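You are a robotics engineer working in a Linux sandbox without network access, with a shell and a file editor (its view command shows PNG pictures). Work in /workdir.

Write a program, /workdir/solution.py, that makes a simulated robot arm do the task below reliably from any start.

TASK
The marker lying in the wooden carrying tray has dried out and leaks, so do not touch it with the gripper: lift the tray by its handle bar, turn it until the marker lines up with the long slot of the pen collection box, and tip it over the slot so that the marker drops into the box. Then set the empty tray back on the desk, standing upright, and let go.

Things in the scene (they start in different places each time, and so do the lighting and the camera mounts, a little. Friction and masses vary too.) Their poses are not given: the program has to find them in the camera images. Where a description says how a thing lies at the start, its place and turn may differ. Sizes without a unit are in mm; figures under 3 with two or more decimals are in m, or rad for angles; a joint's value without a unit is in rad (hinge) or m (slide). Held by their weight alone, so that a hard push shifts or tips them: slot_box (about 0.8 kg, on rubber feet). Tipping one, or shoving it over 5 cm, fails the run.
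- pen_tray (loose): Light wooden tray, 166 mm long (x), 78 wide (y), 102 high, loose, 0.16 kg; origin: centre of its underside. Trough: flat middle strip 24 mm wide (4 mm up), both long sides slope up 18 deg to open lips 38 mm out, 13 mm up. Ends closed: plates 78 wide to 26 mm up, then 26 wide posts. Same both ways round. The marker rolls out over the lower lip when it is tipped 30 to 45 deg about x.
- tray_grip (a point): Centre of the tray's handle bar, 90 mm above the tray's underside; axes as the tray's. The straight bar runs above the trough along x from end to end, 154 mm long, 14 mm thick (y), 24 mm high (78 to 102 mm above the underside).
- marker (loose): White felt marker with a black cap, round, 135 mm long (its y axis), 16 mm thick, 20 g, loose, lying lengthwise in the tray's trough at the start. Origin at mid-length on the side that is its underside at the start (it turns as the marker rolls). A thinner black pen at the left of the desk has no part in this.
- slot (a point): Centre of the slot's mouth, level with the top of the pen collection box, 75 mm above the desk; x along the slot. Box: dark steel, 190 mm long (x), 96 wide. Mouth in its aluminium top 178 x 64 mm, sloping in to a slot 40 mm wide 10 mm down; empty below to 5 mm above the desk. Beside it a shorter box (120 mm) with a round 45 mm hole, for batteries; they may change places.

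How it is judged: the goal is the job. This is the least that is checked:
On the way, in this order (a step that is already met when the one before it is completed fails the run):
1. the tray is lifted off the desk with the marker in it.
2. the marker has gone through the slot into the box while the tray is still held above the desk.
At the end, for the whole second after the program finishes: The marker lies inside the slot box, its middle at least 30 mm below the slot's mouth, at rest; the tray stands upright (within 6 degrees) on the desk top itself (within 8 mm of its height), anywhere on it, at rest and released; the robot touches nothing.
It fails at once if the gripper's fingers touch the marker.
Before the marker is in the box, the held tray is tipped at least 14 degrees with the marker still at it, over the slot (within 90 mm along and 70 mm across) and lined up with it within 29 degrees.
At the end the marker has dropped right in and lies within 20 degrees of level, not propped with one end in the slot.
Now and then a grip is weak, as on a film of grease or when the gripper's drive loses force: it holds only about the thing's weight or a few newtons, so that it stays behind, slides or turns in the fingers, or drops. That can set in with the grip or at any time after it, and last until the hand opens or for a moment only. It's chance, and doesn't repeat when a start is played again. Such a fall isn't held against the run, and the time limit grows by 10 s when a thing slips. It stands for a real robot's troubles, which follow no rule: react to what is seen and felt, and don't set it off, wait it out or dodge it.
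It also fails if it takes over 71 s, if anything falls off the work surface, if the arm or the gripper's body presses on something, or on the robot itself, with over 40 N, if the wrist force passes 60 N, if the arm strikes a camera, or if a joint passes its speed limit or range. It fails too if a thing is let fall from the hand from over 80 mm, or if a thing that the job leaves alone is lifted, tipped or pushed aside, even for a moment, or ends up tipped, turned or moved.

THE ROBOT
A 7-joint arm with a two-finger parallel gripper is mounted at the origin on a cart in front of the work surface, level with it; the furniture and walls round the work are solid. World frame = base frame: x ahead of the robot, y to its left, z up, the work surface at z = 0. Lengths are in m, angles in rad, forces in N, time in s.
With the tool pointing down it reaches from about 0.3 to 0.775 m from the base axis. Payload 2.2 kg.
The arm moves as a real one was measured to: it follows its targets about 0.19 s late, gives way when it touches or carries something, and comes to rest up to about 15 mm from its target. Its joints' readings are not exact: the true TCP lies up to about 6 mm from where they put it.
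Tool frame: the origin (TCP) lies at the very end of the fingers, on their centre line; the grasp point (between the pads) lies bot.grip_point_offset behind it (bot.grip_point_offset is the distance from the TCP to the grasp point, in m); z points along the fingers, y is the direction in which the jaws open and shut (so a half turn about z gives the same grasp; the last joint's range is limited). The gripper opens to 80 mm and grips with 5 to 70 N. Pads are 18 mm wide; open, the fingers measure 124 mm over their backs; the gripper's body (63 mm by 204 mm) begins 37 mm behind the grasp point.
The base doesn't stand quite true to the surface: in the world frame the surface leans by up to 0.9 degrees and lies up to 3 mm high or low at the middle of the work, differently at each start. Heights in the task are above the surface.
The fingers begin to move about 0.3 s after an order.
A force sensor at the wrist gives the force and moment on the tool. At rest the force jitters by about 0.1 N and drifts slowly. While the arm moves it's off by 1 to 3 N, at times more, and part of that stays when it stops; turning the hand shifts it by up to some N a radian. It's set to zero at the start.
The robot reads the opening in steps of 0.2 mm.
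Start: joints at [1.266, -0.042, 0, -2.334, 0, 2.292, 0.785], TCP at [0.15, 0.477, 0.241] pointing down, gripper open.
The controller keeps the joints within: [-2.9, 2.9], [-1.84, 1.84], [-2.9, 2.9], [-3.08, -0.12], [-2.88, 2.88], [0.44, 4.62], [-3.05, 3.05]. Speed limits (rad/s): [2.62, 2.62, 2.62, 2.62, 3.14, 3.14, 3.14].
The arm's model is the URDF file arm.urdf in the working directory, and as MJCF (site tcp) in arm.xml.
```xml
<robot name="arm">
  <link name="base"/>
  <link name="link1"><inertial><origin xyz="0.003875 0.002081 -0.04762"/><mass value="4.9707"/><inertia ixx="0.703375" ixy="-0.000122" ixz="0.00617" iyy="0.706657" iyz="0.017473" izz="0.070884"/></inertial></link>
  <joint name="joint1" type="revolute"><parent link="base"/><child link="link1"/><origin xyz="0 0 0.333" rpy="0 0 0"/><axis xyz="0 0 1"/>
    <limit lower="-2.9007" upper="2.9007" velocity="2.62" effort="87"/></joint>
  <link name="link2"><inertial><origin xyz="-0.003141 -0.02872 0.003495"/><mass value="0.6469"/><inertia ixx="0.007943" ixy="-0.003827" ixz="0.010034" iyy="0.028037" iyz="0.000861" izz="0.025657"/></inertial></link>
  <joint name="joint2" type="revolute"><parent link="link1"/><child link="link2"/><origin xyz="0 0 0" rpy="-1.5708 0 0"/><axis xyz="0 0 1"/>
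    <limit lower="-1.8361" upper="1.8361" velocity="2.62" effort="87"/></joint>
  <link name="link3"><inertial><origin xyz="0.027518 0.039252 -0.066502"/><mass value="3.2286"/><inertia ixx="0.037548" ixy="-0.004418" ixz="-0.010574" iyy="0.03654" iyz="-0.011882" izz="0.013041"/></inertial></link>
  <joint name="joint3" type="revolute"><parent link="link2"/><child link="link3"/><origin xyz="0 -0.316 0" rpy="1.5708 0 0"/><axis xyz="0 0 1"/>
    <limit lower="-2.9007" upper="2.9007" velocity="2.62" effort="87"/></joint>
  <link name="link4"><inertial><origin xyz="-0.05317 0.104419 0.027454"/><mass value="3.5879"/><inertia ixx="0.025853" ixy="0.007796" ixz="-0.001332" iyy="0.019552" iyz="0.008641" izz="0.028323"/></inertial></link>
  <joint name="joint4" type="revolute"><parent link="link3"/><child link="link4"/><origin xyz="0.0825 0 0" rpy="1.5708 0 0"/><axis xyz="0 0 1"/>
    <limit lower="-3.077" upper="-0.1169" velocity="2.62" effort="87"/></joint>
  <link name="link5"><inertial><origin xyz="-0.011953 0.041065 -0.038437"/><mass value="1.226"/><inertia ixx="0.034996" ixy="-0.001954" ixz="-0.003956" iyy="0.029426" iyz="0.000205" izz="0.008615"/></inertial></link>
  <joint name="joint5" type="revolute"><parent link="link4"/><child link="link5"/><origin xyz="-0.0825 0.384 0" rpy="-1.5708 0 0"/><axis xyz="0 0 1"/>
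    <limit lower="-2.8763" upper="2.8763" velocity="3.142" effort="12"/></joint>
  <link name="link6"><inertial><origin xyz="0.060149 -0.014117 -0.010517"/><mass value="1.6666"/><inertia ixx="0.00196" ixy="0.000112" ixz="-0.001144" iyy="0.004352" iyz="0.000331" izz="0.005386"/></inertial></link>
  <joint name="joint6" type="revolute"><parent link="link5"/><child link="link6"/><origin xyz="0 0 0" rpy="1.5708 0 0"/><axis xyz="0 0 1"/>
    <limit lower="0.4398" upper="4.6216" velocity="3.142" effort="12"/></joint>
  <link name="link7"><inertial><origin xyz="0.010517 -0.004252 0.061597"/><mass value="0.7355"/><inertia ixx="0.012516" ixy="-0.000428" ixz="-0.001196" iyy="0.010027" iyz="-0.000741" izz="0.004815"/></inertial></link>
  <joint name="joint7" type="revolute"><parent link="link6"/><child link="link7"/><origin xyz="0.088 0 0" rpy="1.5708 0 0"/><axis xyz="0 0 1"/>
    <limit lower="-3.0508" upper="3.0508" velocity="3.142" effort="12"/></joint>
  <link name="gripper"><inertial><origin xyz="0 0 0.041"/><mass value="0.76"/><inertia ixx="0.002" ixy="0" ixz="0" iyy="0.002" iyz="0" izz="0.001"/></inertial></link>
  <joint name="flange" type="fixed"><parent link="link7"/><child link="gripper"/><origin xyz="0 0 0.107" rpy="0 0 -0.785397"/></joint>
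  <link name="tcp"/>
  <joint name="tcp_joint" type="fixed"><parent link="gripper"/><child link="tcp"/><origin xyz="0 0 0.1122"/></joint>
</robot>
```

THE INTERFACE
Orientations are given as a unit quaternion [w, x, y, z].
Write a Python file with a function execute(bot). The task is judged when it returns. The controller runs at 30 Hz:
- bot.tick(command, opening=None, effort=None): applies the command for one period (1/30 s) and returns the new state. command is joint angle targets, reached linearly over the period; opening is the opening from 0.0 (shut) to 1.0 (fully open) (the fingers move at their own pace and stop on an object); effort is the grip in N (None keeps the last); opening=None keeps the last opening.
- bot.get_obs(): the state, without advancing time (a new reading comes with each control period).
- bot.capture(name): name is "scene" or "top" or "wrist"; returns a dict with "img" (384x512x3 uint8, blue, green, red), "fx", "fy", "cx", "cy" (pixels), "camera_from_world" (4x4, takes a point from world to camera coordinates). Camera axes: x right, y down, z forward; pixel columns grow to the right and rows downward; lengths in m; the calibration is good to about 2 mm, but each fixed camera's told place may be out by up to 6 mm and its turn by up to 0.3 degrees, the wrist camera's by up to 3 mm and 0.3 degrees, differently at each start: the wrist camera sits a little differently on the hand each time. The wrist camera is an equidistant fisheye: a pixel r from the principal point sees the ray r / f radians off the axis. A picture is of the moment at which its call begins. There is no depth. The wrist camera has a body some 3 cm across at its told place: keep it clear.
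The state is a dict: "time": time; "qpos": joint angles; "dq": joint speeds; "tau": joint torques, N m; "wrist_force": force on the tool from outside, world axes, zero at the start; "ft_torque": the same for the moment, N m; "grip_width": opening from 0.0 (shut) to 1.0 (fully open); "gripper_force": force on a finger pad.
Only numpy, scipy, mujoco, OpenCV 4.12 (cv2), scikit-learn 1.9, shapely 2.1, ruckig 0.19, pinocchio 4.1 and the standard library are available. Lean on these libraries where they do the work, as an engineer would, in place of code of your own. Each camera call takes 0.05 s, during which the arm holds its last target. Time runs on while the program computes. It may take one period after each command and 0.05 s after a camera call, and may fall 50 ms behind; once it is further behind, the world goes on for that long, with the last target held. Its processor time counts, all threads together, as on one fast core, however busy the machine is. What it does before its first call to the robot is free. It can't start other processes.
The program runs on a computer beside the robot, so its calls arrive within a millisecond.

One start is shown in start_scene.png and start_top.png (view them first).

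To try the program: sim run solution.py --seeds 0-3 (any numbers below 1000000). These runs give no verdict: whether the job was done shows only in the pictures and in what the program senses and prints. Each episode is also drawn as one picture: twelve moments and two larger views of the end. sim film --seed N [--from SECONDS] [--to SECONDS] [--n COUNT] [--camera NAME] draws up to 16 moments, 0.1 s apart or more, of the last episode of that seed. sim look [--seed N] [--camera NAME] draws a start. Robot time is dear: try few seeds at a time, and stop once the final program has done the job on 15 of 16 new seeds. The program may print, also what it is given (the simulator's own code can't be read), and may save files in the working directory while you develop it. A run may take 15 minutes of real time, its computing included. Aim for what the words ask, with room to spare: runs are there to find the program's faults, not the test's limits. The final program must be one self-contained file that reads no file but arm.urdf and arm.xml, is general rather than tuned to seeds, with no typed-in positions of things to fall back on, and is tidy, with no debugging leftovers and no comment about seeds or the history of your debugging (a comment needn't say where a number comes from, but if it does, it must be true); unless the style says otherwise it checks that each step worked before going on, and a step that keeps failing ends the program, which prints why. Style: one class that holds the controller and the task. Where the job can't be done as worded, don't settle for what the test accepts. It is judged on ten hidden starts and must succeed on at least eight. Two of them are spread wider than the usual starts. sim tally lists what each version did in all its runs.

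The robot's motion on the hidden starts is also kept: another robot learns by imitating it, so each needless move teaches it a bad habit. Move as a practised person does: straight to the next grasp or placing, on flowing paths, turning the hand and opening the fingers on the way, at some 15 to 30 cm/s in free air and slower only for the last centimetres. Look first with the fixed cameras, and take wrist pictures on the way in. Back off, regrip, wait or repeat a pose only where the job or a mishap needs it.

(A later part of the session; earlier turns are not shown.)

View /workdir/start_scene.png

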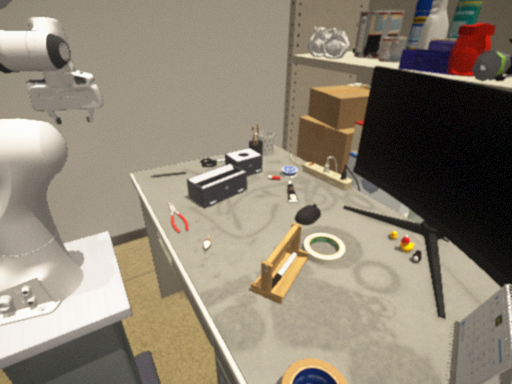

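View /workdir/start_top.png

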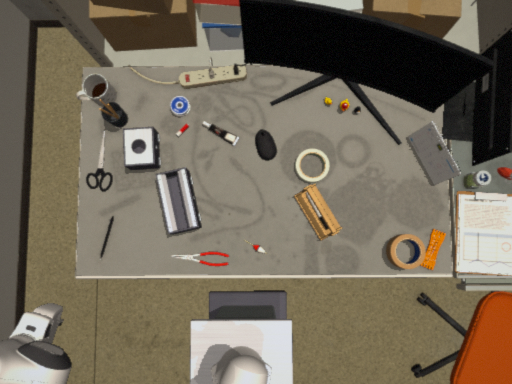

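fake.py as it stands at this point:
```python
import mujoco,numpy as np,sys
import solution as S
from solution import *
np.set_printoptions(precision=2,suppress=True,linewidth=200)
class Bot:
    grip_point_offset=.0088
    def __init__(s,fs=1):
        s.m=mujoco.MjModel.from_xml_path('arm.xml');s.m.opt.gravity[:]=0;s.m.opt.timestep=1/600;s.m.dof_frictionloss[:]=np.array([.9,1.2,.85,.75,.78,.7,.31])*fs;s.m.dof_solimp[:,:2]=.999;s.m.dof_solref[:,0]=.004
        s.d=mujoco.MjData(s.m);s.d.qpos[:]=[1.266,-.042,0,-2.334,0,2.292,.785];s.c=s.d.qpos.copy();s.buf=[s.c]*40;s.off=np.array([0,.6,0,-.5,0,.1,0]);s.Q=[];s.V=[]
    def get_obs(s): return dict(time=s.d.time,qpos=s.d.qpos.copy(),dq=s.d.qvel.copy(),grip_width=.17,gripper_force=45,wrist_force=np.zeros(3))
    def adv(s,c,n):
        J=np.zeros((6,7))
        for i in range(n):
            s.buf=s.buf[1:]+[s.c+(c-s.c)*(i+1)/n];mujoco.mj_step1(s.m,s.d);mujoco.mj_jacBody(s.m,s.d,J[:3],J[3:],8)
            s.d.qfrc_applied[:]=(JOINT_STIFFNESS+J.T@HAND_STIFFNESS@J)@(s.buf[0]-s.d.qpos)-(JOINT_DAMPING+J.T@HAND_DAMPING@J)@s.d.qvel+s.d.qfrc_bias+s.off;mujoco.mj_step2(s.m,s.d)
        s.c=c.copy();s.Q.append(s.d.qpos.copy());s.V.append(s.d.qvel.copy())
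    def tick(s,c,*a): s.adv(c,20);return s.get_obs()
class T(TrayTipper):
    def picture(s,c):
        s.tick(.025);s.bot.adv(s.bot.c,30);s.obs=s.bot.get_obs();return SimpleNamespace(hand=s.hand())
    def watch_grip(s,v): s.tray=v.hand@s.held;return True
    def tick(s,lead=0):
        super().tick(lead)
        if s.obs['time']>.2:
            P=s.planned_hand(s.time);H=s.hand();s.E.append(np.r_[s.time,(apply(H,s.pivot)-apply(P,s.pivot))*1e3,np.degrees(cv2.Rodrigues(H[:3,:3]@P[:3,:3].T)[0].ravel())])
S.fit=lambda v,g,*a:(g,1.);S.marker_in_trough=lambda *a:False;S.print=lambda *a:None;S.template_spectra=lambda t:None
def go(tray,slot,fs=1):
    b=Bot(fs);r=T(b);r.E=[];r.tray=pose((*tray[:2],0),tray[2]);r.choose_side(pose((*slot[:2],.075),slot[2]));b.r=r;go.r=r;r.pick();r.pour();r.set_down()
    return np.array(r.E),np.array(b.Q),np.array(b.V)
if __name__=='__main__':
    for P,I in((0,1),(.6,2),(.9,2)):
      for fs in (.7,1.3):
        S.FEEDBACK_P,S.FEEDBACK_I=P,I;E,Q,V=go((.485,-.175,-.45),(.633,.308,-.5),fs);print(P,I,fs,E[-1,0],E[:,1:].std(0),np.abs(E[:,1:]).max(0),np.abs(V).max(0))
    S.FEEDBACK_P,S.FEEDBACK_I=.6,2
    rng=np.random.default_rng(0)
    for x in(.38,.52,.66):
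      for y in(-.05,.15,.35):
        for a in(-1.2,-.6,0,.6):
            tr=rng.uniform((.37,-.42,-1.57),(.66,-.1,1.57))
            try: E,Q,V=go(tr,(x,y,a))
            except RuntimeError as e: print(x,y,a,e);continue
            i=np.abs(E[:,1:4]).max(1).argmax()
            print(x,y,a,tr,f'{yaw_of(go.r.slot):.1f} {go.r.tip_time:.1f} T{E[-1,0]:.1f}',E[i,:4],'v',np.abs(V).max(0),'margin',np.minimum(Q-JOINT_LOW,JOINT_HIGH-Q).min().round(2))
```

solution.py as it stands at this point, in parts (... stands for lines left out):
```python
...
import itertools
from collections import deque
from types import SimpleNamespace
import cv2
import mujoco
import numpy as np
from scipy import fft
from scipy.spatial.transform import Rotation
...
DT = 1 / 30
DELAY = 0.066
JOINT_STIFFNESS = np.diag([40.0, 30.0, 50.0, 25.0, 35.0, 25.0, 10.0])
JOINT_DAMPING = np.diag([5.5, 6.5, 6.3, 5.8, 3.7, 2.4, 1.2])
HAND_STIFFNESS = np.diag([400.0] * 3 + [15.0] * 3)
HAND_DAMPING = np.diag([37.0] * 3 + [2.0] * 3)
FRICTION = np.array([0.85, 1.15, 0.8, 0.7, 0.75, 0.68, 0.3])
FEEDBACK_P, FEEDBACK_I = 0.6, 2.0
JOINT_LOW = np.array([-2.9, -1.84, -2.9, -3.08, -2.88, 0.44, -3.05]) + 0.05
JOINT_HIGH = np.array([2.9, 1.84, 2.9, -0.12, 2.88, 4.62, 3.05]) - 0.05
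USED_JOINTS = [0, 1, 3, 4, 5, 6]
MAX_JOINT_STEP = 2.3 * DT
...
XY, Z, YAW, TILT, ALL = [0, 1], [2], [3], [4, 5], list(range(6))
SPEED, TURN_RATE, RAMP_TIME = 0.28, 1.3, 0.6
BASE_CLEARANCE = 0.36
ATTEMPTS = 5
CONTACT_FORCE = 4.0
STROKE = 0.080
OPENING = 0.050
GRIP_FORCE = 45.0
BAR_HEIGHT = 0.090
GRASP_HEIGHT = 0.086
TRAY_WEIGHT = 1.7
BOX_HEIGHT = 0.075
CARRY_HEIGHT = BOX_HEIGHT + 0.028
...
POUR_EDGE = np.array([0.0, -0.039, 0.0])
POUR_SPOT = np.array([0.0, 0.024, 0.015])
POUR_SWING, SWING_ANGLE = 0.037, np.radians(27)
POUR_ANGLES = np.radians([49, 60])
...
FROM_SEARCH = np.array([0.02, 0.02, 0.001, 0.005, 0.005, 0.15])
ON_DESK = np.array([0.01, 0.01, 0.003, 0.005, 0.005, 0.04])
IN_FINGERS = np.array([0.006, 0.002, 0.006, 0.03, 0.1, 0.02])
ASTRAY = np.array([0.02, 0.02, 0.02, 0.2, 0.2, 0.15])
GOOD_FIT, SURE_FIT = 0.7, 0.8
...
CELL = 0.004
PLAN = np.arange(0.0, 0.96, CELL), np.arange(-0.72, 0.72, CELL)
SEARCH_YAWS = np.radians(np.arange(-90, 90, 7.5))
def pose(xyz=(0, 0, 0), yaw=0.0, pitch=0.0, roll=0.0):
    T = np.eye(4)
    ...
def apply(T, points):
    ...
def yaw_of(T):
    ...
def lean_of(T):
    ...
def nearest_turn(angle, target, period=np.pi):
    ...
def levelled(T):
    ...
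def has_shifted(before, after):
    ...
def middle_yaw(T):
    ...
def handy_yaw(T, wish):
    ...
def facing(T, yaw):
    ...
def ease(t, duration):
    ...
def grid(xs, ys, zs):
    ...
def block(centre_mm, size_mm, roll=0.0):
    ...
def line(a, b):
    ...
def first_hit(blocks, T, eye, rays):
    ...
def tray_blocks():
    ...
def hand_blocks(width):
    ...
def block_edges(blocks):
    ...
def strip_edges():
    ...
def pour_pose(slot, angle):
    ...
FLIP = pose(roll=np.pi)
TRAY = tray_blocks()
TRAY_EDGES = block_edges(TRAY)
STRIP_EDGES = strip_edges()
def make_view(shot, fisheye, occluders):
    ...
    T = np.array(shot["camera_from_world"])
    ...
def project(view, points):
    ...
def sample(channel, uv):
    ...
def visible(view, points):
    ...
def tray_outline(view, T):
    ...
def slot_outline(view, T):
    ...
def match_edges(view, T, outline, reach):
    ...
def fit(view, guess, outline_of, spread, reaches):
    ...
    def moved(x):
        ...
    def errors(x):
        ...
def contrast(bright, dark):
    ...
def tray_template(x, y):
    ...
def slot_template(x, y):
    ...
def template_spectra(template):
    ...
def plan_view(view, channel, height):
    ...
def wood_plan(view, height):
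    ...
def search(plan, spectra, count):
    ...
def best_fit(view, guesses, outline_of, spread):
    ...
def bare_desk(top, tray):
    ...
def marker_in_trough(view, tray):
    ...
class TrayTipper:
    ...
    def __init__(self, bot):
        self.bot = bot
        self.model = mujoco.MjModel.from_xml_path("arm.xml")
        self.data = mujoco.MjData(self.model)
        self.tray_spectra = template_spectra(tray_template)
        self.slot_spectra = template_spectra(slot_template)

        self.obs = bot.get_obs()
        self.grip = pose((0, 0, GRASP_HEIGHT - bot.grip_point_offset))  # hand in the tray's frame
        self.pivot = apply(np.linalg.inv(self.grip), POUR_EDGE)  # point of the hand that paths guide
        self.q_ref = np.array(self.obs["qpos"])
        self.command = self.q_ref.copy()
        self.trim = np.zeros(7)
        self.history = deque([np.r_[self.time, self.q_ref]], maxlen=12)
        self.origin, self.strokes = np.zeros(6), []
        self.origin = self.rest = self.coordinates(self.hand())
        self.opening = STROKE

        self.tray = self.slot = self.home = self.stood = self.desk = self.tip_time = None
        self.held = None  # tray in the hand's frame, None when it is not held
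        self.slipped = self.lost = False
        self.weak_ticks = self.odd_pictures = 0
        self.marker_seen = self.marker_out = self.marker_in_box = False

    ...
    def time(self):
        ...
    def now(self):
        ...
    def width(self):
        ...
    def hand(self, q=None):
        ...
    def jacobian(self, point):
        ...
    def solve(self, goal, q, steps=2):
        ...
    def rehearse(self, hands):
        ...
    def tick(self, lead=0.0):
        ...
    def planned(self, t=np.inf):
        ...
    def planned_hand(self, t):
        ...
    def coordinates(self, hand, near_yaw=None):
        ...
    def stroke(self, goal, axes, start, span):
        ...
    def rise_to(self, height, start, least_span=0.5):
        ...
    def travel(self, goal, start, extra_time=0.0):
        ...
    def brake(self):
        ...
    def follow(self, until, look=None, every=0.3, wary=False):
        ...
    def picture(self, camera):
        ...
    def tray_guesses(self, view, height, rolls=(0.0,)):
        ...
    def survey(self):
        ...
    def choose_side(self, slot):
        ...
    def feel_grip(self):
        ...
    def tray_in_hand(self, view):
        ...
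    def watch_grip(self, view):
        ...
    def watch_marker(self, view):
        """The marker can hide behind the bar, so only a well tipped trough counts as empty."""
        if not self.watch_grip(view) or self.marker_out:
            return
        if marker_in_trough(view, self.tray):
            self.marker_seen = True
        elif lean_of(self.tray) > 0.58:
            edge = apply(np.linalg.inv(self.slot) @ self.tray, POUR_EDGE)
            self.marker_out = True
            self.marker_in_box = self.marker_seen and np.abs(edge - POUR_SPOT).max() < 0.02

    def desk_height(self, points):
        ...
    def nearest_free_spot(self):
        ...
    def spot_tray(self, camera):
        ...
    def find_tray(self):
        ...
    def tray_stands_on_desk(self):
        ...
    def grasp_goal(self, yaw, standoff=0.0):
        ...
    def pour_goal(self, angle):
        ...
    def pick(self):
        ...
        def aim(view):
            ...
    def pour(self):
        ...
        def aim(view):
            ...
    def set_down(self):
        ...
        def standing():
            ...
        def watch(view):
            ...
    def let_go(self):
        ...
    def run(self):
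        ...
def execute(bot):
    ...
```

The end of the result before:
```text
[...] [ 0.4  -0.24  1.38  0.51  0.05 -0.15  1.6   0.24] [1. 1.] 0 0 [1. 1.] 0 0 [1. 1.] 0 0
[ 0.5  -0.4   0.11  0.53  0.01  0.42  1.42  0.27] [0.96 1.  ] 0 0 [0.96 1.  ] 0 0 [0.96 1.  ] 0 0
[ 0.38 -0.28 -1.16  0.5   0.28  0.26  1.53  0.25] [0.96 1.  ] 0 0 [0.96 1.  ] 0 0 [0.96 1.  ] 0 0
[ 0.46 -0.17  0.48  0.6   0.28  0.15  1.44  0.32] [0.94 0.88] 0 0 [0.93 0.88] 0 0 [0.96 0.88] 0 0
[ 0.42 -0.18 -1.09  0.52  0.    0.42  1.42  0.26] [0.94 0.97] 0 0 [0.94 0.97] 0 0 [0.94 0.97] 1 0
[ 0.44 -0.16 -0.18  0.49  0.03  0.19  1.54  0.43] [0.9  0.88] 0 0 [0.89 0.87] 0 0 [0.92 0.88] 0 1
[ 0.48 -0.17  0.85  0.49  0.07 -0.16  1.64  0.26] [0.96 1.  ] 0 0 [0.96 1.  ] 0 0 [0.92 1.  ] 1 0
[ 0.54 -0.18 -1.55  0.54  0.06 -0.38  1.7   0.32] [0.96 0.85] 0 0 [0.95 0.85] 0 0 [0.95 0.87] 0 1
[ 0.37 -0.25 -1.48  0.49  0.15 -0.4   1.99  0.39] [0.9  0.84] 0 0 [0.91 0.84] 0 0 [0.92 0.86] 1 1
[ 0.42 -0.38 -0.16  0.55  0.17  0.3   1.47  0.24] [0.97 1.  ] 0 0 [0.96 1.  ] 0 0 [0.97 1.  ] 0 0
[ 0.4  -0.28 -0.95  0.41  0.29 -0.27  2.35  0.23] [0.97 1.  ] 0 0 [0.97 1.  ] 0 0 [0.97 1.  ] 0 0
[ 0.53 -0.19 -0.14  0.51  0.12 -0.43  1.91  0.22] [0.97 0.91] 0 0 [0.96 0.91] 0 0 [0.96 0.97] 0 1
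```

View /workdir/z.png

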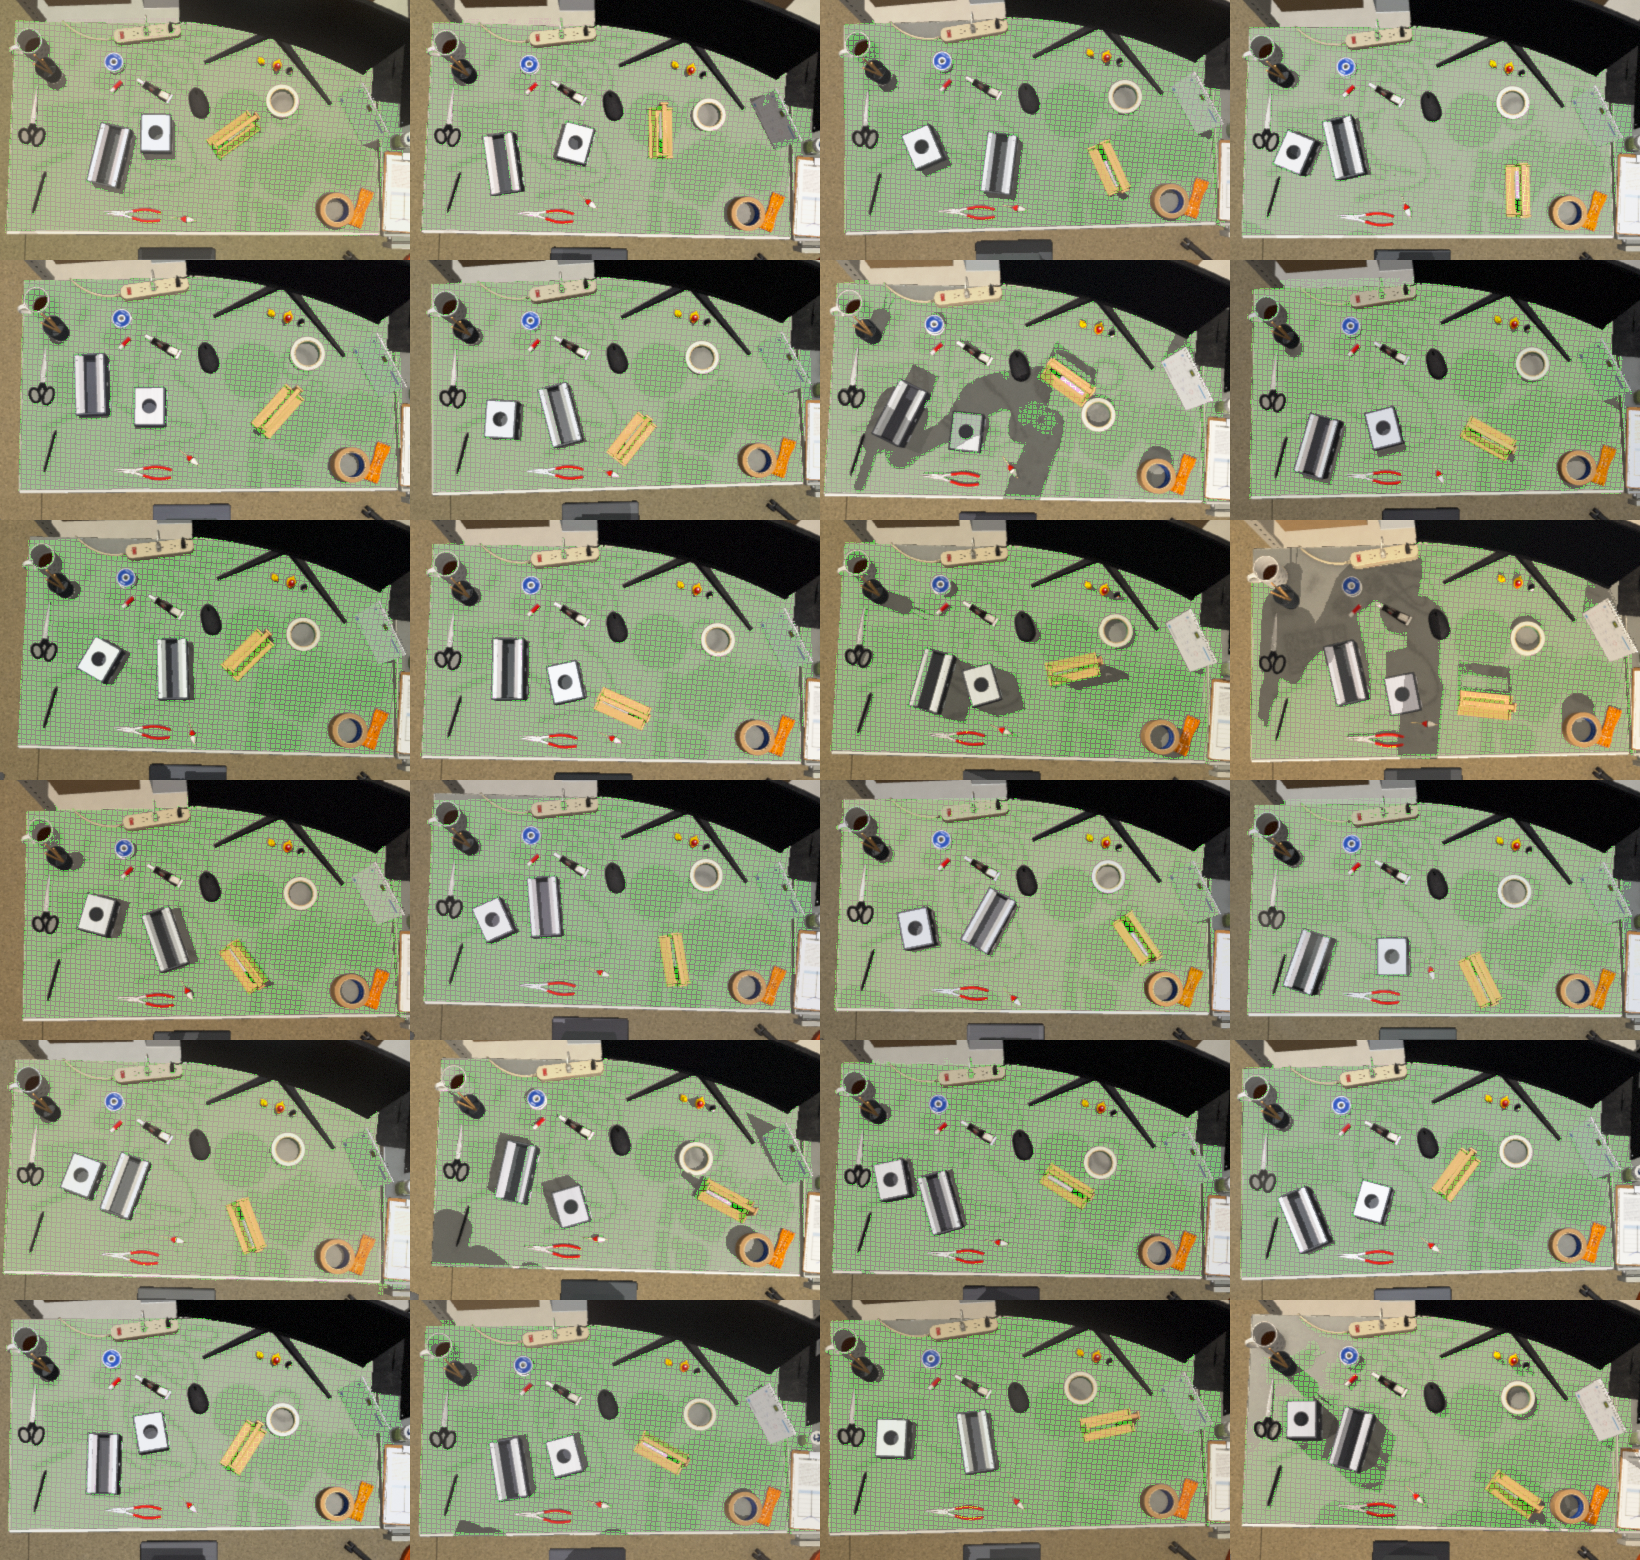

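```bash
cd /workdir; cat > f2.py <<'E'
from fake import *
from builtins import print
T.tray_in_hand=lambda s,v:s.held
T.watch_marker=lambda s,v:setattr(s,'marker_out',s.marker_out or lean_of(v.hand)>.7)
T.watch_grip=lambda s,v:True
rng=np.random.default_rng(int(sys.argv[1]))
for i in range(22):
    tr=rng.uniform((.34,-.47,-1.57),(.69,-.06,1.57));sl=rng.uniform((.37,-.04,-.85),(.67,.37,.85))
    if i%2: sl[1]=rng.uniform(.27,.37);sl[2]=rng.uniform(-.85,-.4)
    try: E,Q,V=go(tr,sl)
    except RuntimeError as e: print(sl,e);continue
    j=np.abs(E[:,1:4]).max(1).argmax()
    print(sl,tr,f'{yaw_of(go.r.slot):.1f} {go.r.tip_time:.1f} T{E[-1,0]:.1f}',E[j,:4].round(1),'v',(np.abs(V)/[2.62,2.62,2.62,2.62,3.14,3.14,3.14]).max().round(2),'margin',np.minimum(Q-JOINT_LOW,JOINT_HIGH-Q).min().round(2))
E
for i in 1 2 3; do OPENBLAS_NUM_THREADS=1 python3 f2.py $i > o$i.txt 2>&1 & done; wait; cat o?.txt; sed -n '/^class/,$p' solution.py; awk 'length>110' solution.py | wc -l
```

```text
[ 0.65  0.09 -0.13] [ 0.52 -0.08 -1.12] -0.1 1.4 T10.5 [3.7 1.4 0.1 2.5] v 0.58 margin 0.38
[ 0.38  0.3  -0.5 ] [ 0.63 -0.3   0.16] -0.5 3.4 T15.9 [4.7 1.1 0.1 3.5] v 0.57 margin 0.31
[ 0.49  0.04 -0.4 ] [ 0.45 -0.28 -1.15] -0.4 1.8 T11.8 [ 4.2  1.3 -0.3  2.8] v 0.47 margin 0.29
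[ 0.66  0.32 -0.73] [ 0.6  -0.36 -0.05] -0.7 2.9 T15.8 [4.8 1.  0.1 3.4] v 0.42 margin 0.26
[0.4  0.22 0.47] [ 0.4  -0.07  0.05] 0.5 1.6 T10.5 [3.7 1.4 0.4 2.4] v 0.38 margin 0.24
[ 0.53  0.33 -0.47] [ 0.55 -0.09 -1.45] -0.5 2.6 T13.0 [3.7 1.3 0.2 2.7] v 0.51 margin 0.43
[0.52 0.17 0.43] [ 0.55 -0.36  1.07] 0.4 1.5 T13.2 [4.7 1.  0.1 3.4] v 0.37 margin 0.21
[ 0.61  0.29 -0.81] [ 0.39 -0.13  0.58] -0.8 3.5 T15.1 [3.8 1.1 0.2 2.6] v 0.49 margin 0.21
[ 0.51  0.07 -0.84] [ 0.64 -0.12  1.18] -0.8 2.5 T12.6 [10.4  0.5 -7.3  0.9] v 0.69 margin 0.44
[ 0.45  0.35 -0.42] [ 0.57 -0.17  1.05] -0.4 2.8 T14.8 [4.2 1.1 0.3 3.2] v 0.5 margin 0.33
[ 0.5   0.2  -0.81] [ 0.39 -0.27  1.24] -0.8 3.5 T15.0 [ 4.   1.3 -0.5  2.5] v 0.6 margin 0.26
[ 0.64  0.35 -0.75] [ 0.58 -0.09  1.03] -0.8 3.3 T14.7 [11.7  0.4 -6.  -0.1] v 0.69 margin 0.26
[ 0.42  0.11 -0.31] [ 0.63 -0.44  1.02] -0.3 1.9 T14.5 [5.1 1.  0.  3.9] v 0.51 margin 0.25
[ 0.37  0.28 -0.57] [ 0.58 -0.4  -0.33] -0.6 3.6 T16.8 [4.9 1.1 0.1 3.5] v 0.53 margin 0.24
[0.5  0.32 0.22] [ 0.47 -0.17  0.48] 0.2 1.5 T12.3 [4.  1.3 0.3 2.8] v 0.45 margin 0.22
[ 0.43  0.3  -0.82] [ 0.62 -0.33  0.14] 2.3 1.5 T14.4 [4.8 1.  0.1 3.4] v 0.54 margin 0.29
[ 0.41  0.11 -0.13] [ 0.43 -0.16  0.62] -0.1 1.7 T11.3 [3.9 1.3 0.1 2.7] v 0.48 margin 0.21
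[ 0.62  0.31 -0.68] [ 0.57 -0.28  0.27] -0.7 2.9 T15.1 [ 4.5  1.1 -0.   3.3] v 0.45 margin 0.27
[0.46 0.09 0.13] [ 0.38 -0.39 -0.68] 0.1 1.6 T12.9 [ 4.6  1.2 -0.6  2.9] v 0.39 margin 0.25
[ 0.6   0.34 -0.62] [ 0.68 -0.15  0.91] -0.6 2.8 T14.9 [4.3 0.9 0.4 3.5] v 0.48 margin 0.45
[0.41 0.17 0.48] [ 0.37 -0.27 -0.9 ] 0.5 1.6 T12.3 [ 4.1  1.1 -0.4  2.7] v 0.47 margin 0.26
[ 0.41  0.3  -0.47] [ 0.44 -0.15  0.08] -0.5 3.0 T13.7 [3.9 1.3 0.3 2.8] v 0.48 margin 0.24
[0.4  0.21 0.39] [ 0.43 -0.35  0.99] 0.4 1.6 T13.3 [ 4.5  1.2 -0.2  3.1] v 0.38 margin 0.18
[ 0.57  0.31 -0.55] [ 0.41 -0.45 -0.71] -0.5 2.6 T16.2 [ 4.8  1.1 -0.4  3. ] v 0.4 margin 0.24
[ 0.57  0.12 -0.53] [ 0.49 -0.21  1.47] -0.5 1.9 T12.1 [ 4.   1.3 -0.1  2.7] v 0.61 margin 0.33
[ 0.6   0.32 -0.54] [ 0.46 -0.26  1.23] -0.5 2.4 T14.1 [ 4.1  1.3 -0.3  2.7] v 0.55 margin 0.34
[0.64 0.24 0.59] [ 0.38 -0.43 -0.94] 0.6 1.3 T14.3 [ 4.7  1.1 -0.5  3. ] v 0.47 margin 0.26
[ 0.55  0.36 -0.57] [ 0.57 -0.3   0.05] -0.6 2.9 T15.5 [4.6 1.1 0.1 3.3] v 0.45 margin 0.25
[ 0.47  0.17 -0.48] [ 0.63 -0.27  0.6 ] -0.5 2.3 T13.7 [4.6 1.  0.4 3.5] v 0.5 margin 0.33
[ 0.51  0.31 -0.41] [ 0.38 -0.45  0.63] -0.4 2.4 T16.0 [ 4.9  1.1 -0.3  3.2] v 0.43 margin 0.19
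[ 0.43  0.03 -0.54] [ 0.55 -0.16 -0.29] -0.5 2.0 T11.1 [4.  1.2 0.1 3.1] v 0.44 margin 0.31
[ 0.62  0.32 -0.57] [ 0.55 -0.42 -1.51] -0.6 2.5 T15.6 [ 4.8  1.  -0.1  3.3] v 0.41 margin 0.28
[0.54 0.21 0.01] [ 0.52 -0.09  0.79] 0.0 1.6 T11.0 [3.8 1.2 0.4 3. ] v 0.45 margin 0.34
[ 0.54  0.36 -0.5 ] [ 0.68 -0.38  0.59] -0.5 2.7 T16.3 [5.  0.9 0.1 3.9] v 0.48 margin 0.31
[ 0.62  0.01 -0.75] [ 0.34 -0.35 -1.54] -0.8 2.0 T12.7 [ 4.3  1.2 -0.7  2.5] v 0.45 margin 0.31
[ 0.38  0.32 -0.85] [ 0.68 -0.29 -0.57] 2.3 1.5 T13.7 [4.5 1.  0.3 3.6] v 0.53 margin 0.35
[ 0.46  0.21 -0.36] [ 0.39 -0.38 -0.19] -0.4 2.2 T14.3 [ 4.6  1.2 -0.4  3.1] v 0.44 margin 0.23
[ 0.43  0.28 -0.77] [ 0.66 -0.08 -1.38] -0.8 4.6 T16.6 [3.8 0.8 0.3 3.1] v 0.46 margin 0.29
[ 0.63  0.29 -0.76] [ 0.5  -0.2   1.27] -0.8 3.0 T14.3 [ 3.9  1.3 -0.1  2.7] v 0.53 margin 0.34
[ 0.45  0.31 -0.49] [ 0.68 -0.22 -1.3 ] -0.5 3.0 T14.8 [4.4 0.9 0.2 3.2] v 0.45 margin 0.45
[0.49 0.36 0.18] [ 0.63 -0.25  0.92] 0.2 1.6 T13.7 [4.5 1.  0.3 3.5] v 0.45 margin 0.35
[ 0.54  0.32 -0.72] [ 0.68 -0.45  1.2 ] -0.7 3.5 T17.4 [  16.2 -257.9  150.1 -144.9] v 0.7 margin -0.0
[ 0.57  0.04 -0.41] [ 0.38 -0.47  1.28] -0.4 1.7 T13.4 [ 4.7  1.  -0.5  2.9] v 0.58 margin 0.3
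[ 0.66  0.33 -0.69] [ 0.5  -0.13 -1.2 ] -0.7 2.8 T13.4 [3.8 1.3 0.  2.7] v 0.42 margin 0.32
[ 0.54 -0.   -0.11] [ 0.37 -0.37  0.95] -0.1 1.5 T12.2 [ 4.5  1.2 -0.4  3. ] v 0.46 margin 0.18
[ 0.4   0.31 -0.59] [ 0.51 -0.4   0.74] -0.6 3.8 T17.6 [4.8 1.1 0.  3.4] v 0.57 margin 0.19
[ 0.56  0.25 -0.35] [ 0.6  -0.08 -0.68] -0.4 2.0 T11.4 [3.9 1.2 0.3 2.8] v 0.45 margin 0.45
[ 0.46  0.32 -0.5 ] [ 0.34 -0.07 -0.63] -0.5 3.0 T13.0 [ 0.4  0.1 -0.6 -2.1] v 0.4 margin 0.14
[0.4  0.23 0.73] [ 0.35 -0.18 -0.39] 0.7 1.6 T11.7 [4.  1.5 0.  2.4] v 0.42 margin 0.2
[ 0.59  0.35 -0.55] [ 0.41 -0.21 -0.63] -0.6 2.7 T14.1 [ 4.   1.4 -0.3  2.7] v 0.39 margin 0.27
[ 0.6   0.32 -0.68] [ 0.58 -0.13 -0.22] -0.7 3.0 T13.8 [4.  1.2 0.2 3. ] v 0.44 margin 0.37
[ 0.41  0.36 -0.73] [ 0.64 -0.31 -0.06] -0.7 5.8 T21.0 [4.7 1.  0.2 3.5] v 0.51 margin 0.08
[0.43 0.03 0.42] [ 0.54 -0.31  0.35] 0.4 1.5 T11.9 [4.5 1.1 0.  3.3] v 0.31 margin 0.22
[ 0.43  0.37 -0.57] [ 0.6  -0.24  1.32] -0.6 3.9 T16.5 [4.2 1.  0.1 3. ] v 0.55 margin 0.4
[ 0.61 -0.02 -0.22] [ 0.55 -0.07  0.9 ] -0.2 1.5 T10.9 [3.8 1.3 0.4 3.1] v 0.5 margin 0.39
[ 0.63  0.32 -0.47] [ 0.37 -0.39 -0.9 ] -0.5 2.2 T15.4 [ 4.6  1.1 -0.6  2.9] v 0.42 margin 0.26
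[ 0.53  0.25 -0.76] [ 0.68 -0.18 -0.9 ] -0.8 3.3 T14.7 [4.3 1.  0.2 3.2] v 0.45 margin 0.45
[ 0.57  0.33 -0.76] [ 0.58 -0.32  0.28] -0.8 3.6 T16.6 [4.6 1.2 0.  3.5] v 0.46 margin 0.25
[ 0.53  0.28 -0.18] [ 0.51 -0.42 -0.06] -0.2 1.8 T15.0 [ 4.9  1.1 -0.2  3.5] v 0.44 margin 0.22
[ 0.59  0.36 -0.67] [ 0.35 -0.25 -0.93] -0.7 3.2 T15.2 [ 4.1  1.1 -0.3  2.5] v 0.41 margin 0.27
[0.4  0.18 0.72] [ 0.46 -0.33 -0.06] 0.7 1.5 T13.0 [ 4.5  1.3 -0.2  3.2] v 0.32 margin 0.23
[ 0.62  0.35 -0.74] [ 0.54 -0.16  1.4 ] -0.7 3.3 T14.8 [3.9 1.2 0.  2.7] v 0.48 margin 0.38
[0.54 0.09 0.2 ] [ 0.51 -0.33 -0.75] 0.2 1.5 T12.2 [ 4.5  1.1 -0.1  3.1] v 0.41 margin 0.26
[ 0.49  0.29 -0.62] [ 0.54 -0.43 -0.18] -0.6 3.2 T16.5 [ 4.9  1.1 -0.1  3.5] v 0.45 margin 0.22
[ 0.43  0.34 -0.44] [ 0.48 -0.2  -0.52] -0.4 3.0 T14.2 [ 4.1  1.4 -0.1  2.7] v 0.42 margin 0.27
[ 0.44  0.28 -0.66] [ 0.39 -0.36 -0.5 ] -0.7 3.8 T16.5 [ 4.5  1.3 -0.5  3. ] v 0.46 margin 0.25
class TrayTipper:
    """Drives the arm through the job; a step that cannot be done raises RuntimeError."""

    def __init__(self, bot):
        self.bot = bot
        self.model = mujoco.MjModel.from_xml_path("arm.xml")
        self.data = mujoco.MjData(self.model)
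        self.tray_spectra = template_spectra(tray_template)
        self.slot_spectra = template_spectra(slot_template)

        self.obs = bot.get_obs()
        self.grip = pose((0, 0, GRASP_HEIGHT - bot.grip_point_offset))  # hand in the tray's frame
        self.pivot = apply(np.linalg.inv(self.grip), POUR_EDGE)  # point of the hand that paths guide
        self.q_ref = np.array(self.obs["qpos"])
        self.command = self.q_ref.copy()
        self.trim = np.zeros(7)
        self.history = deque([np.r_[self.time, self.q_ref]], maxlen=12)
        self.origin, self.strokes = np.zeros(6), []
        self.origin = self.rest = self.coordinates(self.hand())
        self.opening = STROKE

        self.tray = self.slot = self.home = self.stood = self.desk = self.tip_time = None
        self.held = None  # tray in the hand's frame, None when it is not held
        self.slipped = self.lost = False
        self.weak_ticks = self.odd_pictures = 0
        self.marker_seen = self.marker_out = self.marker_in_box = False

    # ------------------------------------------------------------ arm

    @property
    def time(self):
        return self.obs["time"]

    @property
    def now(self):
        """The earliest time at which the path can still be changed."""
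        return self.time + DT + DELAY

    @property
    def width(self):
        return self.obs["grip_width"] * STROKE

    def hand(self, q=None):
        self.data.qpos[:] = self.obs["qpos"] if q is None else q
        mujoco.mj_kinematics(self.model, self.data)
        T = np.eye(4)
        T[:3, :3], T[:3, 3] = self.data.site_xmat[0].reshape(3, 3), self.data.site_xpos[0]
        return T @ FLIP

    def jacobian(self, point):
        """Jacobian of a point on the hand, in the posture last given to hand()."""
        J = np.zeros((6, 7))
        mujoco.mj_comPos(self.model, self.data)
        mujoco.mj_jac(self.model, self.data, J[:3], J[3:], point.copy(), self.model.site_bodyid[0])
        return J

    def solve(self, goal, q, steps=2):
        """Joint angles near q that put the hand at goal, with the elbow kept up."""
        q = q.copy()
        for _ in range(steps):
            T = self.hand(q)
            error = np.r_[goal[:3, 3] - T[:3, 3], cv2.Rodrigues(goal[:3, :3] @ T[:3, :3].T)[0][:, 0]]
            J = self.jacobian(T[:3, 3])[:, USED_JOINTS]
            step = np.linalg.solve(J.T @ J + 1e-4 * np.eye(6), J.T @ error)
            q[USED_JOINTS] += step / max(1.0, np.abs(step).max() / 0.4)
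            q = np.clip(q, JOINT_LOW, JOINT_HIGH)
        return q

    def rehearse(self, hands):
        """Joint angles for a series of hand poses, None if the arm cannot take them all."""
        bearing = np.arctan2(hands[0][1, 3], hands[0][0, 3])
        twist = nearest_turn(bearing + np.pi / 4 - yaw_of(hands[0]), 0.0, 2 * np.pi)
        postures = [np.array([bearing, 0.2, 0.0, -2.2, 0.0, 2.4, twist])]
        for goal in hands:
            postures.append(self.solve(goal, postures[-1], 10 if len(postures) == 1 else 4))
            missed = np.abs(self.hand(postures[-1]) - goal).max() > 0.002
            if missed or np.hypot(*self.data.body("link6").xpos[:2]) < 0.2:
                return None
        return np.array(postures[1:])

    def tick(self, lead=0.0):
        """Follow the path for one period, making up for the arm's delay, drag and friction."""
        t = self.now + lead
        q = self.q_ref = self.solve(self.planned_hand(t), self.q_ref)
        before, after = (self.solve(self.planned_hand(t + h), q) for h in (-DT, DT))
        speed, acceleration = (after - before) / (2 * DT), (after - 2 * q + before) / DT ** 2
        self.history.append(np.r_[t, q])
        past = np.array(self.history).T
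        error = np.array([np.interp(self.time, past[0], a) for a in past[1:]]) - self.obs["qpos"]
        self.trim = np.clip(self.trim + FEEDBACK_I * DT * error, -0.03, 0.03)

        J = self.jacobian(apply(self.hand(q), np.array([0, 0, 0.112])))
        torque = np.zeros(7)
        mujoco.mj_crb(self.model, self.data)
        mujoco.mj_mulM(self.model, self.data, torque, np.clip(acceleration, -4, 4))
        torque += (JOINT_DAMPING + J.T @ HAND_DAMPING @ J) @ speed + FRICTION * np.tanh(speed / 0.03)
        if self.held is not None:
            torque += J[2] * TRAY_WEIGHT
        target = q + np.linalg.solve(JOINT_STIFFNESS + J.T @ HAND_STIFFNESS @ J, torque)
        step = target + FEEDBACK_P * error + self.trim - self.command
        step /= max(1.0, np.abs(step).max() / MAX_JOINT_STEP)
        self.command = np.clip(self.command + step, JOINT_LOW, JOINT_HIGH)
        self.obs = self.bot.tick(self.command, self.opening / STROKE, GRIP_FORCE)
        self.feel_grip()

    # ------------------------------------------------------------ paths

    def planned(self, t=np.inf):
        return self.origin + sum(step * ease(t - start, span) for start, span, step in self.strokes)

    def planned_hand(self, t):
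        p = self.planned(t)
        T = pose(p[:3], *p[3:])
        T[:3, 3] = apply(T, -self.pivot)
        return T

    def coordinates(self, hand, near_yaw=None):
        yaw, pitch, roll = Rotation.from_matrix(hand[:3, :3]).as_euler("ZYX")
        yaw = nearest_turn(yaw, self.planned()[3] if near_yaw is None else near_yaw, 2 * np.pi)
        return np.r_[apply(hand, self.pivot), yaw, pitch, roll]

    def stroke(self, goal, axes, start, span):
        """Add a stroke that makes the path end at goal on these axes; returns when it ends."""
        for old in [s for s in self.strokes if s[0] + s[1] < self.time]:
            self.origin = self.origin + old[2]
        self.strokes = [s for s in self.strokes if s[0] + s[1] >= self.time]
        step, start = np.zeros(6), max(start, self.now)
        step[axes] = (goal - self.planned())[axes]
        self.strokes.append((start, span, step))
        return start + span

    def rise_to(self, height, start, least_span=0.5):
        span = max(least_span, np.sqrt(abs(height - self.planned()[2]) / 0.12))
        return self.stroke(np.full(6, height), Z, start, span)

    def travel(self, goal, start, extra_time=0.0):
        """Cross to goal's place and heading, bowing out only if the line nears the base."""
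        here = self.planned()
        way = goal[:2] - here[:2]
        cruise = max(np.linalg.norm(way) / SPEED, abs(goal[3] - here[3]) / TURN_RATE + extra_time)
        span = cruise + RAMP_TIME if cruise > RAMP_TIME else max(0.3, 2 * np.sqrt(cruise * RAMP_TIME))
        end = self.stroke(goal, XY + YAW, start, span)
        share = -here[:2] @ way / (way @ way + 1e-9)
        closest = here[:2] + share * way
        if 0.2 < share < 0.8 and np.linalg.norm(closest) < BASE_CLEARANCE:
            bow = np.r_[closest * (BASE_CLEARANCE / np.linalg.norm(closest) - 1), np.zeros(4)]
            self.strokes += [(end - span, span / 2, bow), (end - span / 2, span / 2, -bow)]
        return end

    def brake(self):
        """Drop what is planned and come smoothly to rest."""
        here = self.planned(self.now)
        velocity = (self.planned(self.now + 0.01) - here) / 0.01
        step = velocity * 0.25
        self.origin, self.strokes = here - step / 2, [(self.now - 0.25, 0.5, step)]

    def follow(self, until, look=None, every=0.3, wary=False):
        """Follow the path up to a time, handing wrist pictures to look.

        Stops early, returning False, if the tray is lost or, when wary, if it slips.
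        """
        due = self.time
        while not (self.lost or wary and self.slipped):
            if self.now >= until:
                return True
            if look and self.time >= due:
                due = self.time + every - DT
                look(self.picture("wrist"))
                due -= every / 2 if self.odd_pictures else 0.0
                self.obs = self.bot.get_obs()
            else:
                self.tick()
        self.brake()
        return False

    # ------------------------------------------------------------ sensing

    def picture(self, camera):
        if camera == "wrist":
            self.tick(lead=0.025)  # the target stands still during the picture
        hand = self.hand()
        view = make_view(self.bot.capture(camera), camera == "wrist", [(hand_blocks(self.width), hand)])
        view.hand = hand
        return view

    def tray_guesses(self, view, height, rolls=(0.0,)):
        for x, y, yaw in search(wood_plan(view, height), self.tray_spectra, 6):
            for roll in rolls:
                yield pose((x, y, height), yaw, roll=roll)

    def survey(self):
        """Find the tray, the slot and the bare desk with the top camera."""
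        top = self.picture("top")
        self.tray, agreement = best_fit(top, self.tray_guesses(top, 0.0), tray_outline, FROM_SEARCH)
        if agreement < GOOD_FIT:
            raise RuntimeError("the top camera does not show the tray")
        light = plan_view(top, top.light, BOX_HEIGHT)
        guesses = (pose((x, y, BOX_HEIGHT), yaw) for x, y, yaw in search(light, self.slot_spectra, 8))
        slot, agreement = best_fit(top, guesses, slot_outline, FROM_SEARCH)
        if agreement < GOOD_FIT:
            raise RuntimeError("the top camera does not show the slot box")
        self.choose_side(slot)
        self.desk = bare_desk(top, self.tray)
        self.obs = self.bot.get_obs()

    def choose_side(self, slot):
        """Tip with the hand leaning to the right if the arm can, at a pace that suits its joints."""
        angles = np.linspace(0, POUR_ANGLES[0], 8)
        options = []
        for handicap, heading in ((1, 0.0), (5, np.pi)):
            turned = facing(slot, heading)
            postures = self.rehearse([pour_pose(turned, a) @ self.grip for a in angles])
            if postures is not None:
                gearing = np.abs(np.diff(postures, axis=0)).max() / angles[1]
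                options.append((handicap * gearing, gearing, turned))
        if not options:
            raise RuntimeError("the arm cannot tip the tray over the slot where it stands")
        _, gearing, self.slot = min(options, key=lambda option: option[0])
        self.tip_time = max(1.3, 0.6 * gearing + RAMP_TIME)

    def feel_grip(self):
        if self.held is None:
            return
        self.weak_ticks = self.weak_ticks + 1 if self.obs["gripper_force"] < 0.2 * GRIP_FORCE else 0
        self.slipped |= self.weak_ticks >= 3
        self.lost |= self.width < 0.008

    def tray_in_hand(self, view):
        """The tray's pose in the hand's frame, None if the picture does not show it there."""
        tray, agreement = fit(view, view.hand @ self.held, tray_outline, IN_FINGERS, (0.012, 0.005, 0.002))
        if agreement < 0.45:
            sunk = view.hand @ pose((0, 0, -0.008)) @ self.held
            tray, agreement = fit(view, sunk, tray_outline, 3 * IN_FINGERS, (0.025, 0.012, 0.005, 0.002))
        return np.linalg.inv(view.hand) @ tray if agreement > GOOD_FIT else None

    def watch_grip(self, view):
        """Two pictures in a row that do not show the tray as it was gripped mean a slip."""
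        held = self.tray_in_hand(view)
        steady = held is not None and not has_shifted(self.held, held)
        self.odd_pictures = 0 if steady else self.odd_pictures + 1
        self.slipped |= self.odd_pictures >= 2
        if self.slipped and held is not None:
            self.held = held
        if held is not None:
            self.tray = view.hand @ self.held
        view.occluders.append((TRAY, view.hand @ self.held))
        return held is not None

    def watch_marker(self, view):
        """The marker can hide behind the bar, so only a well tipped trough counts as empty."""
        if not self.watch_grip(view) or self.marker_out:
            return
        if marker_in_trough(view, self.tray):
            self.marker_seen = True
        elif lean_of(self.tray) > 0.58:
            edge = apply(np.linalg.inv(self.slot) @ self.tray, POUR_EDGE)
            self.marker_out = True
            self.marker_in_box = self.marker_seen and np.abs(edge - POUR_SPOT).max() < 0.02

    def desk_height(self, points):
        """The desk leans a little: go by where the tray stood and by where the box stands."""
        home, way = self.home[:3, 3], self.slot[:3, 3] - (0, 0, BOX_HEIGHT) - self.home[:3, 3]
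        return home[2] + way[2] * np.clip((points - home)[..., :2] @ way[:2] / (way @ way), 0, 1.2)

    def nearest_free_spot(self):
        """The closest bare desk with room for the tray as it is turned now, or where it last stood."""
        tray = self.hand() @ self.held
        outline = np.zeros((71, 71), np.uint8)
        corners = cv2.boxPoints(((35, 35), (0.135 / CELL, 0.225 / CELL), -np.degrees(yaw_of(tray))))
        cv2.fillConvexPoly(outline, np.round(corners).astype(np.int32), 1)
        crowded = cv2.filter2D(np.float32(~self.desk), -1, np.float32(outline)) > 0.5
        spots = grid(*PLAN, 0.0)[~crowded.ravel()]
        spots = spots[np.abs(np.hypot(spots[:, 0], spots[:, 1]) - 0.54) < 0.16]
        distance = np.linalg.norm((spots - tray[:3, 3])[:, :2], axis=1)
        if distance.min(initial=np.inf) > np.linalg.norm((self.stood - tray)[:2, 3]) - 0.06:
            return self.stood
        spot = spots[distance.argmin()]
        return pose((*spot[:2], self.desk_height(spot) - 0.003), yaw_of(tray))

    def spot_tray(self, camera):
        """Look for the loose tray where it was last seen, then anywhere on the desk or a box."""
        view = self.picture(camera)
        guesses = itertools.chain(
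            [self.tray], self.tray_guesses(view, 0.0), self.tray_guesses(view, BOX_HEIGHT),
            self.tray_guesses(view, BOX_HEIGHT / 2, rolls=(-0.4, 0.4)))
        tray, agreement = best_fit(view, guesses, tray_outline, ASTRAY)
        self.obs = self.bot.get_obs()
        if agreement > SURE_FIT:
            self.tray = tray
        return agreement > SURE_FIT

    def find_tray(self):
        if not self.spot_tray("wrist"):
            risen = self.rise_to(max(self.rest[2], self.planned()[2]), self.now)
            self.follow(self.travel(self.rest, risen - 0.4))
            if not self.spot_tray("top"):
                raise RuntimeError("no camera shows the tray standing, so it has probably fallen over")
        if lean_of(self.tray) > 0.7:
            raise RuntimeError("the tray leans too far to be taken by its bar")

    def tray_stands_on_desk(self):
        return lean_of(self.tray) < 0.07 and self.tray[2, 3] - self.desk_height(self.tray[:3, 3]) < 0.008

    # ------------------------------------------------------------ steps of the job

    def grasp_goal(self, yaw, standoff=0.0):
        hand = self.tray @ self.grip
        hand = levelled(hand) if lean_of(hand) < 0.07 else hand
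        return self.coordinates(hand @ pose((0, 0, standoff)), yaw)

    def pour_goal(self, angle):
        grip = self.grip if self.held is None else np.linalg.inv(self.held)
        return self.coordinates(pour_pose(self.slot, angle) @ grip, middle_yaw(self.slot))

    def pick(self):
        """Reach for the bar, aiming with wrist pictures on the way down, and close on it."""
        yaw = handy_yaw(self.tray, self.planned()[3] if self.marker_out else self.pour_goal(0)[3])
        self.tray = facing(self.tray, yaw)
        self.opening, goal = OPENING, self.grasp_goal(yaw)
        tilt = np.abs(goal - self.planned())[TILT].max()
        above = self.travel(self.grasp_goal(yaw, 0.05), self.now, tilt * self.tip_time)
        self.stroke(goal, TILT, self.now, max(0.5, above - self.now))
        down = self.stroke(goal, XY, above - 0.25, 1.0)
        start = max(self.now, above - np.interp(self.planned()[2] - goal[2], (0.04, 0.15), (0.1, 1.0)))
        self.stroke(goal, Z, start, down - start)
        sightings = []

        def aim(view):
            spread = ON_DESK if self.home is None else ASTRAY / 2
            tray, agreement = fit(view, self.tray, tray_outline, spread, (0.018, 0.008, 0.003))
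            if agreement > GOOD_FIT:
                self.tray = tray
                sightings.append(tray)
                self.stroke(self.grasp_goal(yaw), ALL, self.now, 0.5)

        self.follow(above - 0.7)
        self.follow(above + 0.2, aim)
        if not sightings:
            self.brake()
            return False
        self.follow(down - 0.35)
        self.opening = 0.0
        deadline = self.time + 1.1
        while self.time < deadline and (self.width > 0.017 or self.obs["gripper_force"] < 0.5 * GRIP_FORCE):
            self.tick()
        if not 0.011 < self.width < 0.017:
            return False
        self.held = np.linalg.inv(self.grip)
        view = self.picture("wrist")
        self.held = self.tray_in_hand(view)
        self.obs = self.bot.get_obs()
        if self.held is None:
            return False
        self.tray = view.hand @ self.held
        if self.home is None:
            self.home = self.stood = self.tray
        elif self.tray_stands_on_desk():
            self.stood = self.tray
        return True

    def pour(self):
        """Carry the tray to the slot and tip it until the marker has rolled out."""
        level, tipped = self.pour_goal(0), self.pour_goal(POUR_ANGLES[0])
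        lifted = self.rise_to(max(CARRY_HEIGHT, self.planned()[2] + 0.03), self.now)
        self.stroke(level, TILT, self.now + 0.2, 0.8)
        there = self.travel(level, lifted - 0.4)
        self.stroke(level, Z, there - 0.4, 0.9)
        span = self.tip_time + 0.7
        self.stroke(tipped, XY, there - 0.3, 0.6 * span)
        end = self.stroke(tipped, TILT, there - 0.3, span)
        self.marker_seen = False

        def aim(view):
            self.watch_marker(view)
            if np.linalg.norm((view.hand - self.slot)[:2, 3]) < 0.2:
                slot, agreement = fit(view, self.slot, slot_outline, ON_DESK, (0.016, 0.007, 0.003))
                if agreement > SURE_FIT:
                    self.slot = slot
                    self.stroke(self.pour_goal(POUR_ANGLES[0]), XY + Z + YAW, self.now, 0.5)

        steady = (self.follow(end - 0.55 * span, aim, wary=True)
                  and self.follow(end, self.watch_marker, 0.2, wary=True))
        if steady and not self.marker_out:
            end = self.stroke(self.pour_goal(POUR_ANGLES[1]), TILT, self.now, 1.0)
            self.follow(end + 0.4, self.watch_marker, 0.2, wary=True)

    def set_down(self):
        """Level the tray and stand it where it came from or, if it slips, on the nearest free spot."""
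        hurried = self.slipped
        place = self.nearest_free_spot() if hurried else self.home
        yaw = handy_yaw(place, self.planned()[3])
        place = facing(place, yaw)

        def standing():
            return self.coordinates(place @ np.linalg.inv(self.held), yaw) - (0, 0, 0.002, 0, 0, 0)

        def watch(view):
            self.watch_marker(view)
            if hurried:
                self.stroke(standing(), ALL, self.now, 0.5)

        goal, start = standing(), self.now
        tilt = np.abs(self.planned() - goal)[TILT].max() / POUR_ANGLES[0]
        level = self.stroke(goal, TILT, start, max(0.4, self.tip_time * np.sqrt(tilt)))
        if np.linalg.norm((goal - self.planned())[XY]) > 0.03:
            start = self.rise_to(max(goal[2] + CARRY_HEIGHT, self.planned()[2]), start) - 0.4
        there = self.travel(goal, start + 0.2 * tilt, 0.6 * tilt * self.tip_time)
        near = self.rise_to(goal[2] + 0.013, max(there, level) - 0.35)
        down = self.rise_to(goal[2], near - 0.3, 0.6)
        if not self.follow(down - 0.35, watch, wary=not hurried):
            if not self.lost:
                self.set_down()
            return
        hanging = self.obs["wrist_force"][2]
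        while self.time < down - 0.15 and not self.lost:
            self.tick()
            if self.obs["wrist_force"][2] - hanging > CONTACT_FORCE:
                self.brake()
                break
        self.tray = self.hand() @ self.held

    def let_go(self):
        """Open the fingers and rise clear of the tray, higher if it has fallen out of them."""
        if self.lost or self.slipped:
            print(f"{self.time:.1f} s: the tray {'left' if self.lost else 'slipped in'} the fingers.")
        fallen = self.lost and self.tray[2, 3] > 0.04
        height = max(self.planned()[2], 0.19 if fallen else self.tray[2, 3] + 0.06)
        self.held, self.opening = None, OPENING
        self.slipped = self.lost = False
        self.weak_ticks = self.odd_pictures = 0
        deadline = self.time + 1.0
        while self.width < 0.022 and self.time < deadline:
            self.tick()
        clear = self.rise_to(height, self.now)
        if np.abs(self.planned()[TILT]).max() > 0.05:
            clear = self.stroke(np.zeros(6), TILT, clear - 0.4, self.tip_time)
        self.follow(clear)

    def run(self):
        self.survey()
        for _ in range(ATTEMPTS):
            if self.pick():
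                if not self.marker_out:
                    self.pour()
                if not self.lost:
                    self.set_down()
            self.let_go()
            self.find_tray()
            if self.marker_out and self.tray_stands_on_desk():
                break
        else:
            raise RuntimeError("the tray is not back on the desk" if self.marker_out
                               else "the marker is still in the tray")
        if not self.marker_in_box:
            raise RuntimeError("the tray is empty, but the marker was not seen to leave it over the slot")
        print(f"Done after {self.time:.1f} s: marker tipped into the slot, tray upright on the desk.")


def execute(bot):
    try:
        TrayTipper(bot).run()
    except RuntimeError as reason:
        print(f"Stopped: {reason}.")
0
```

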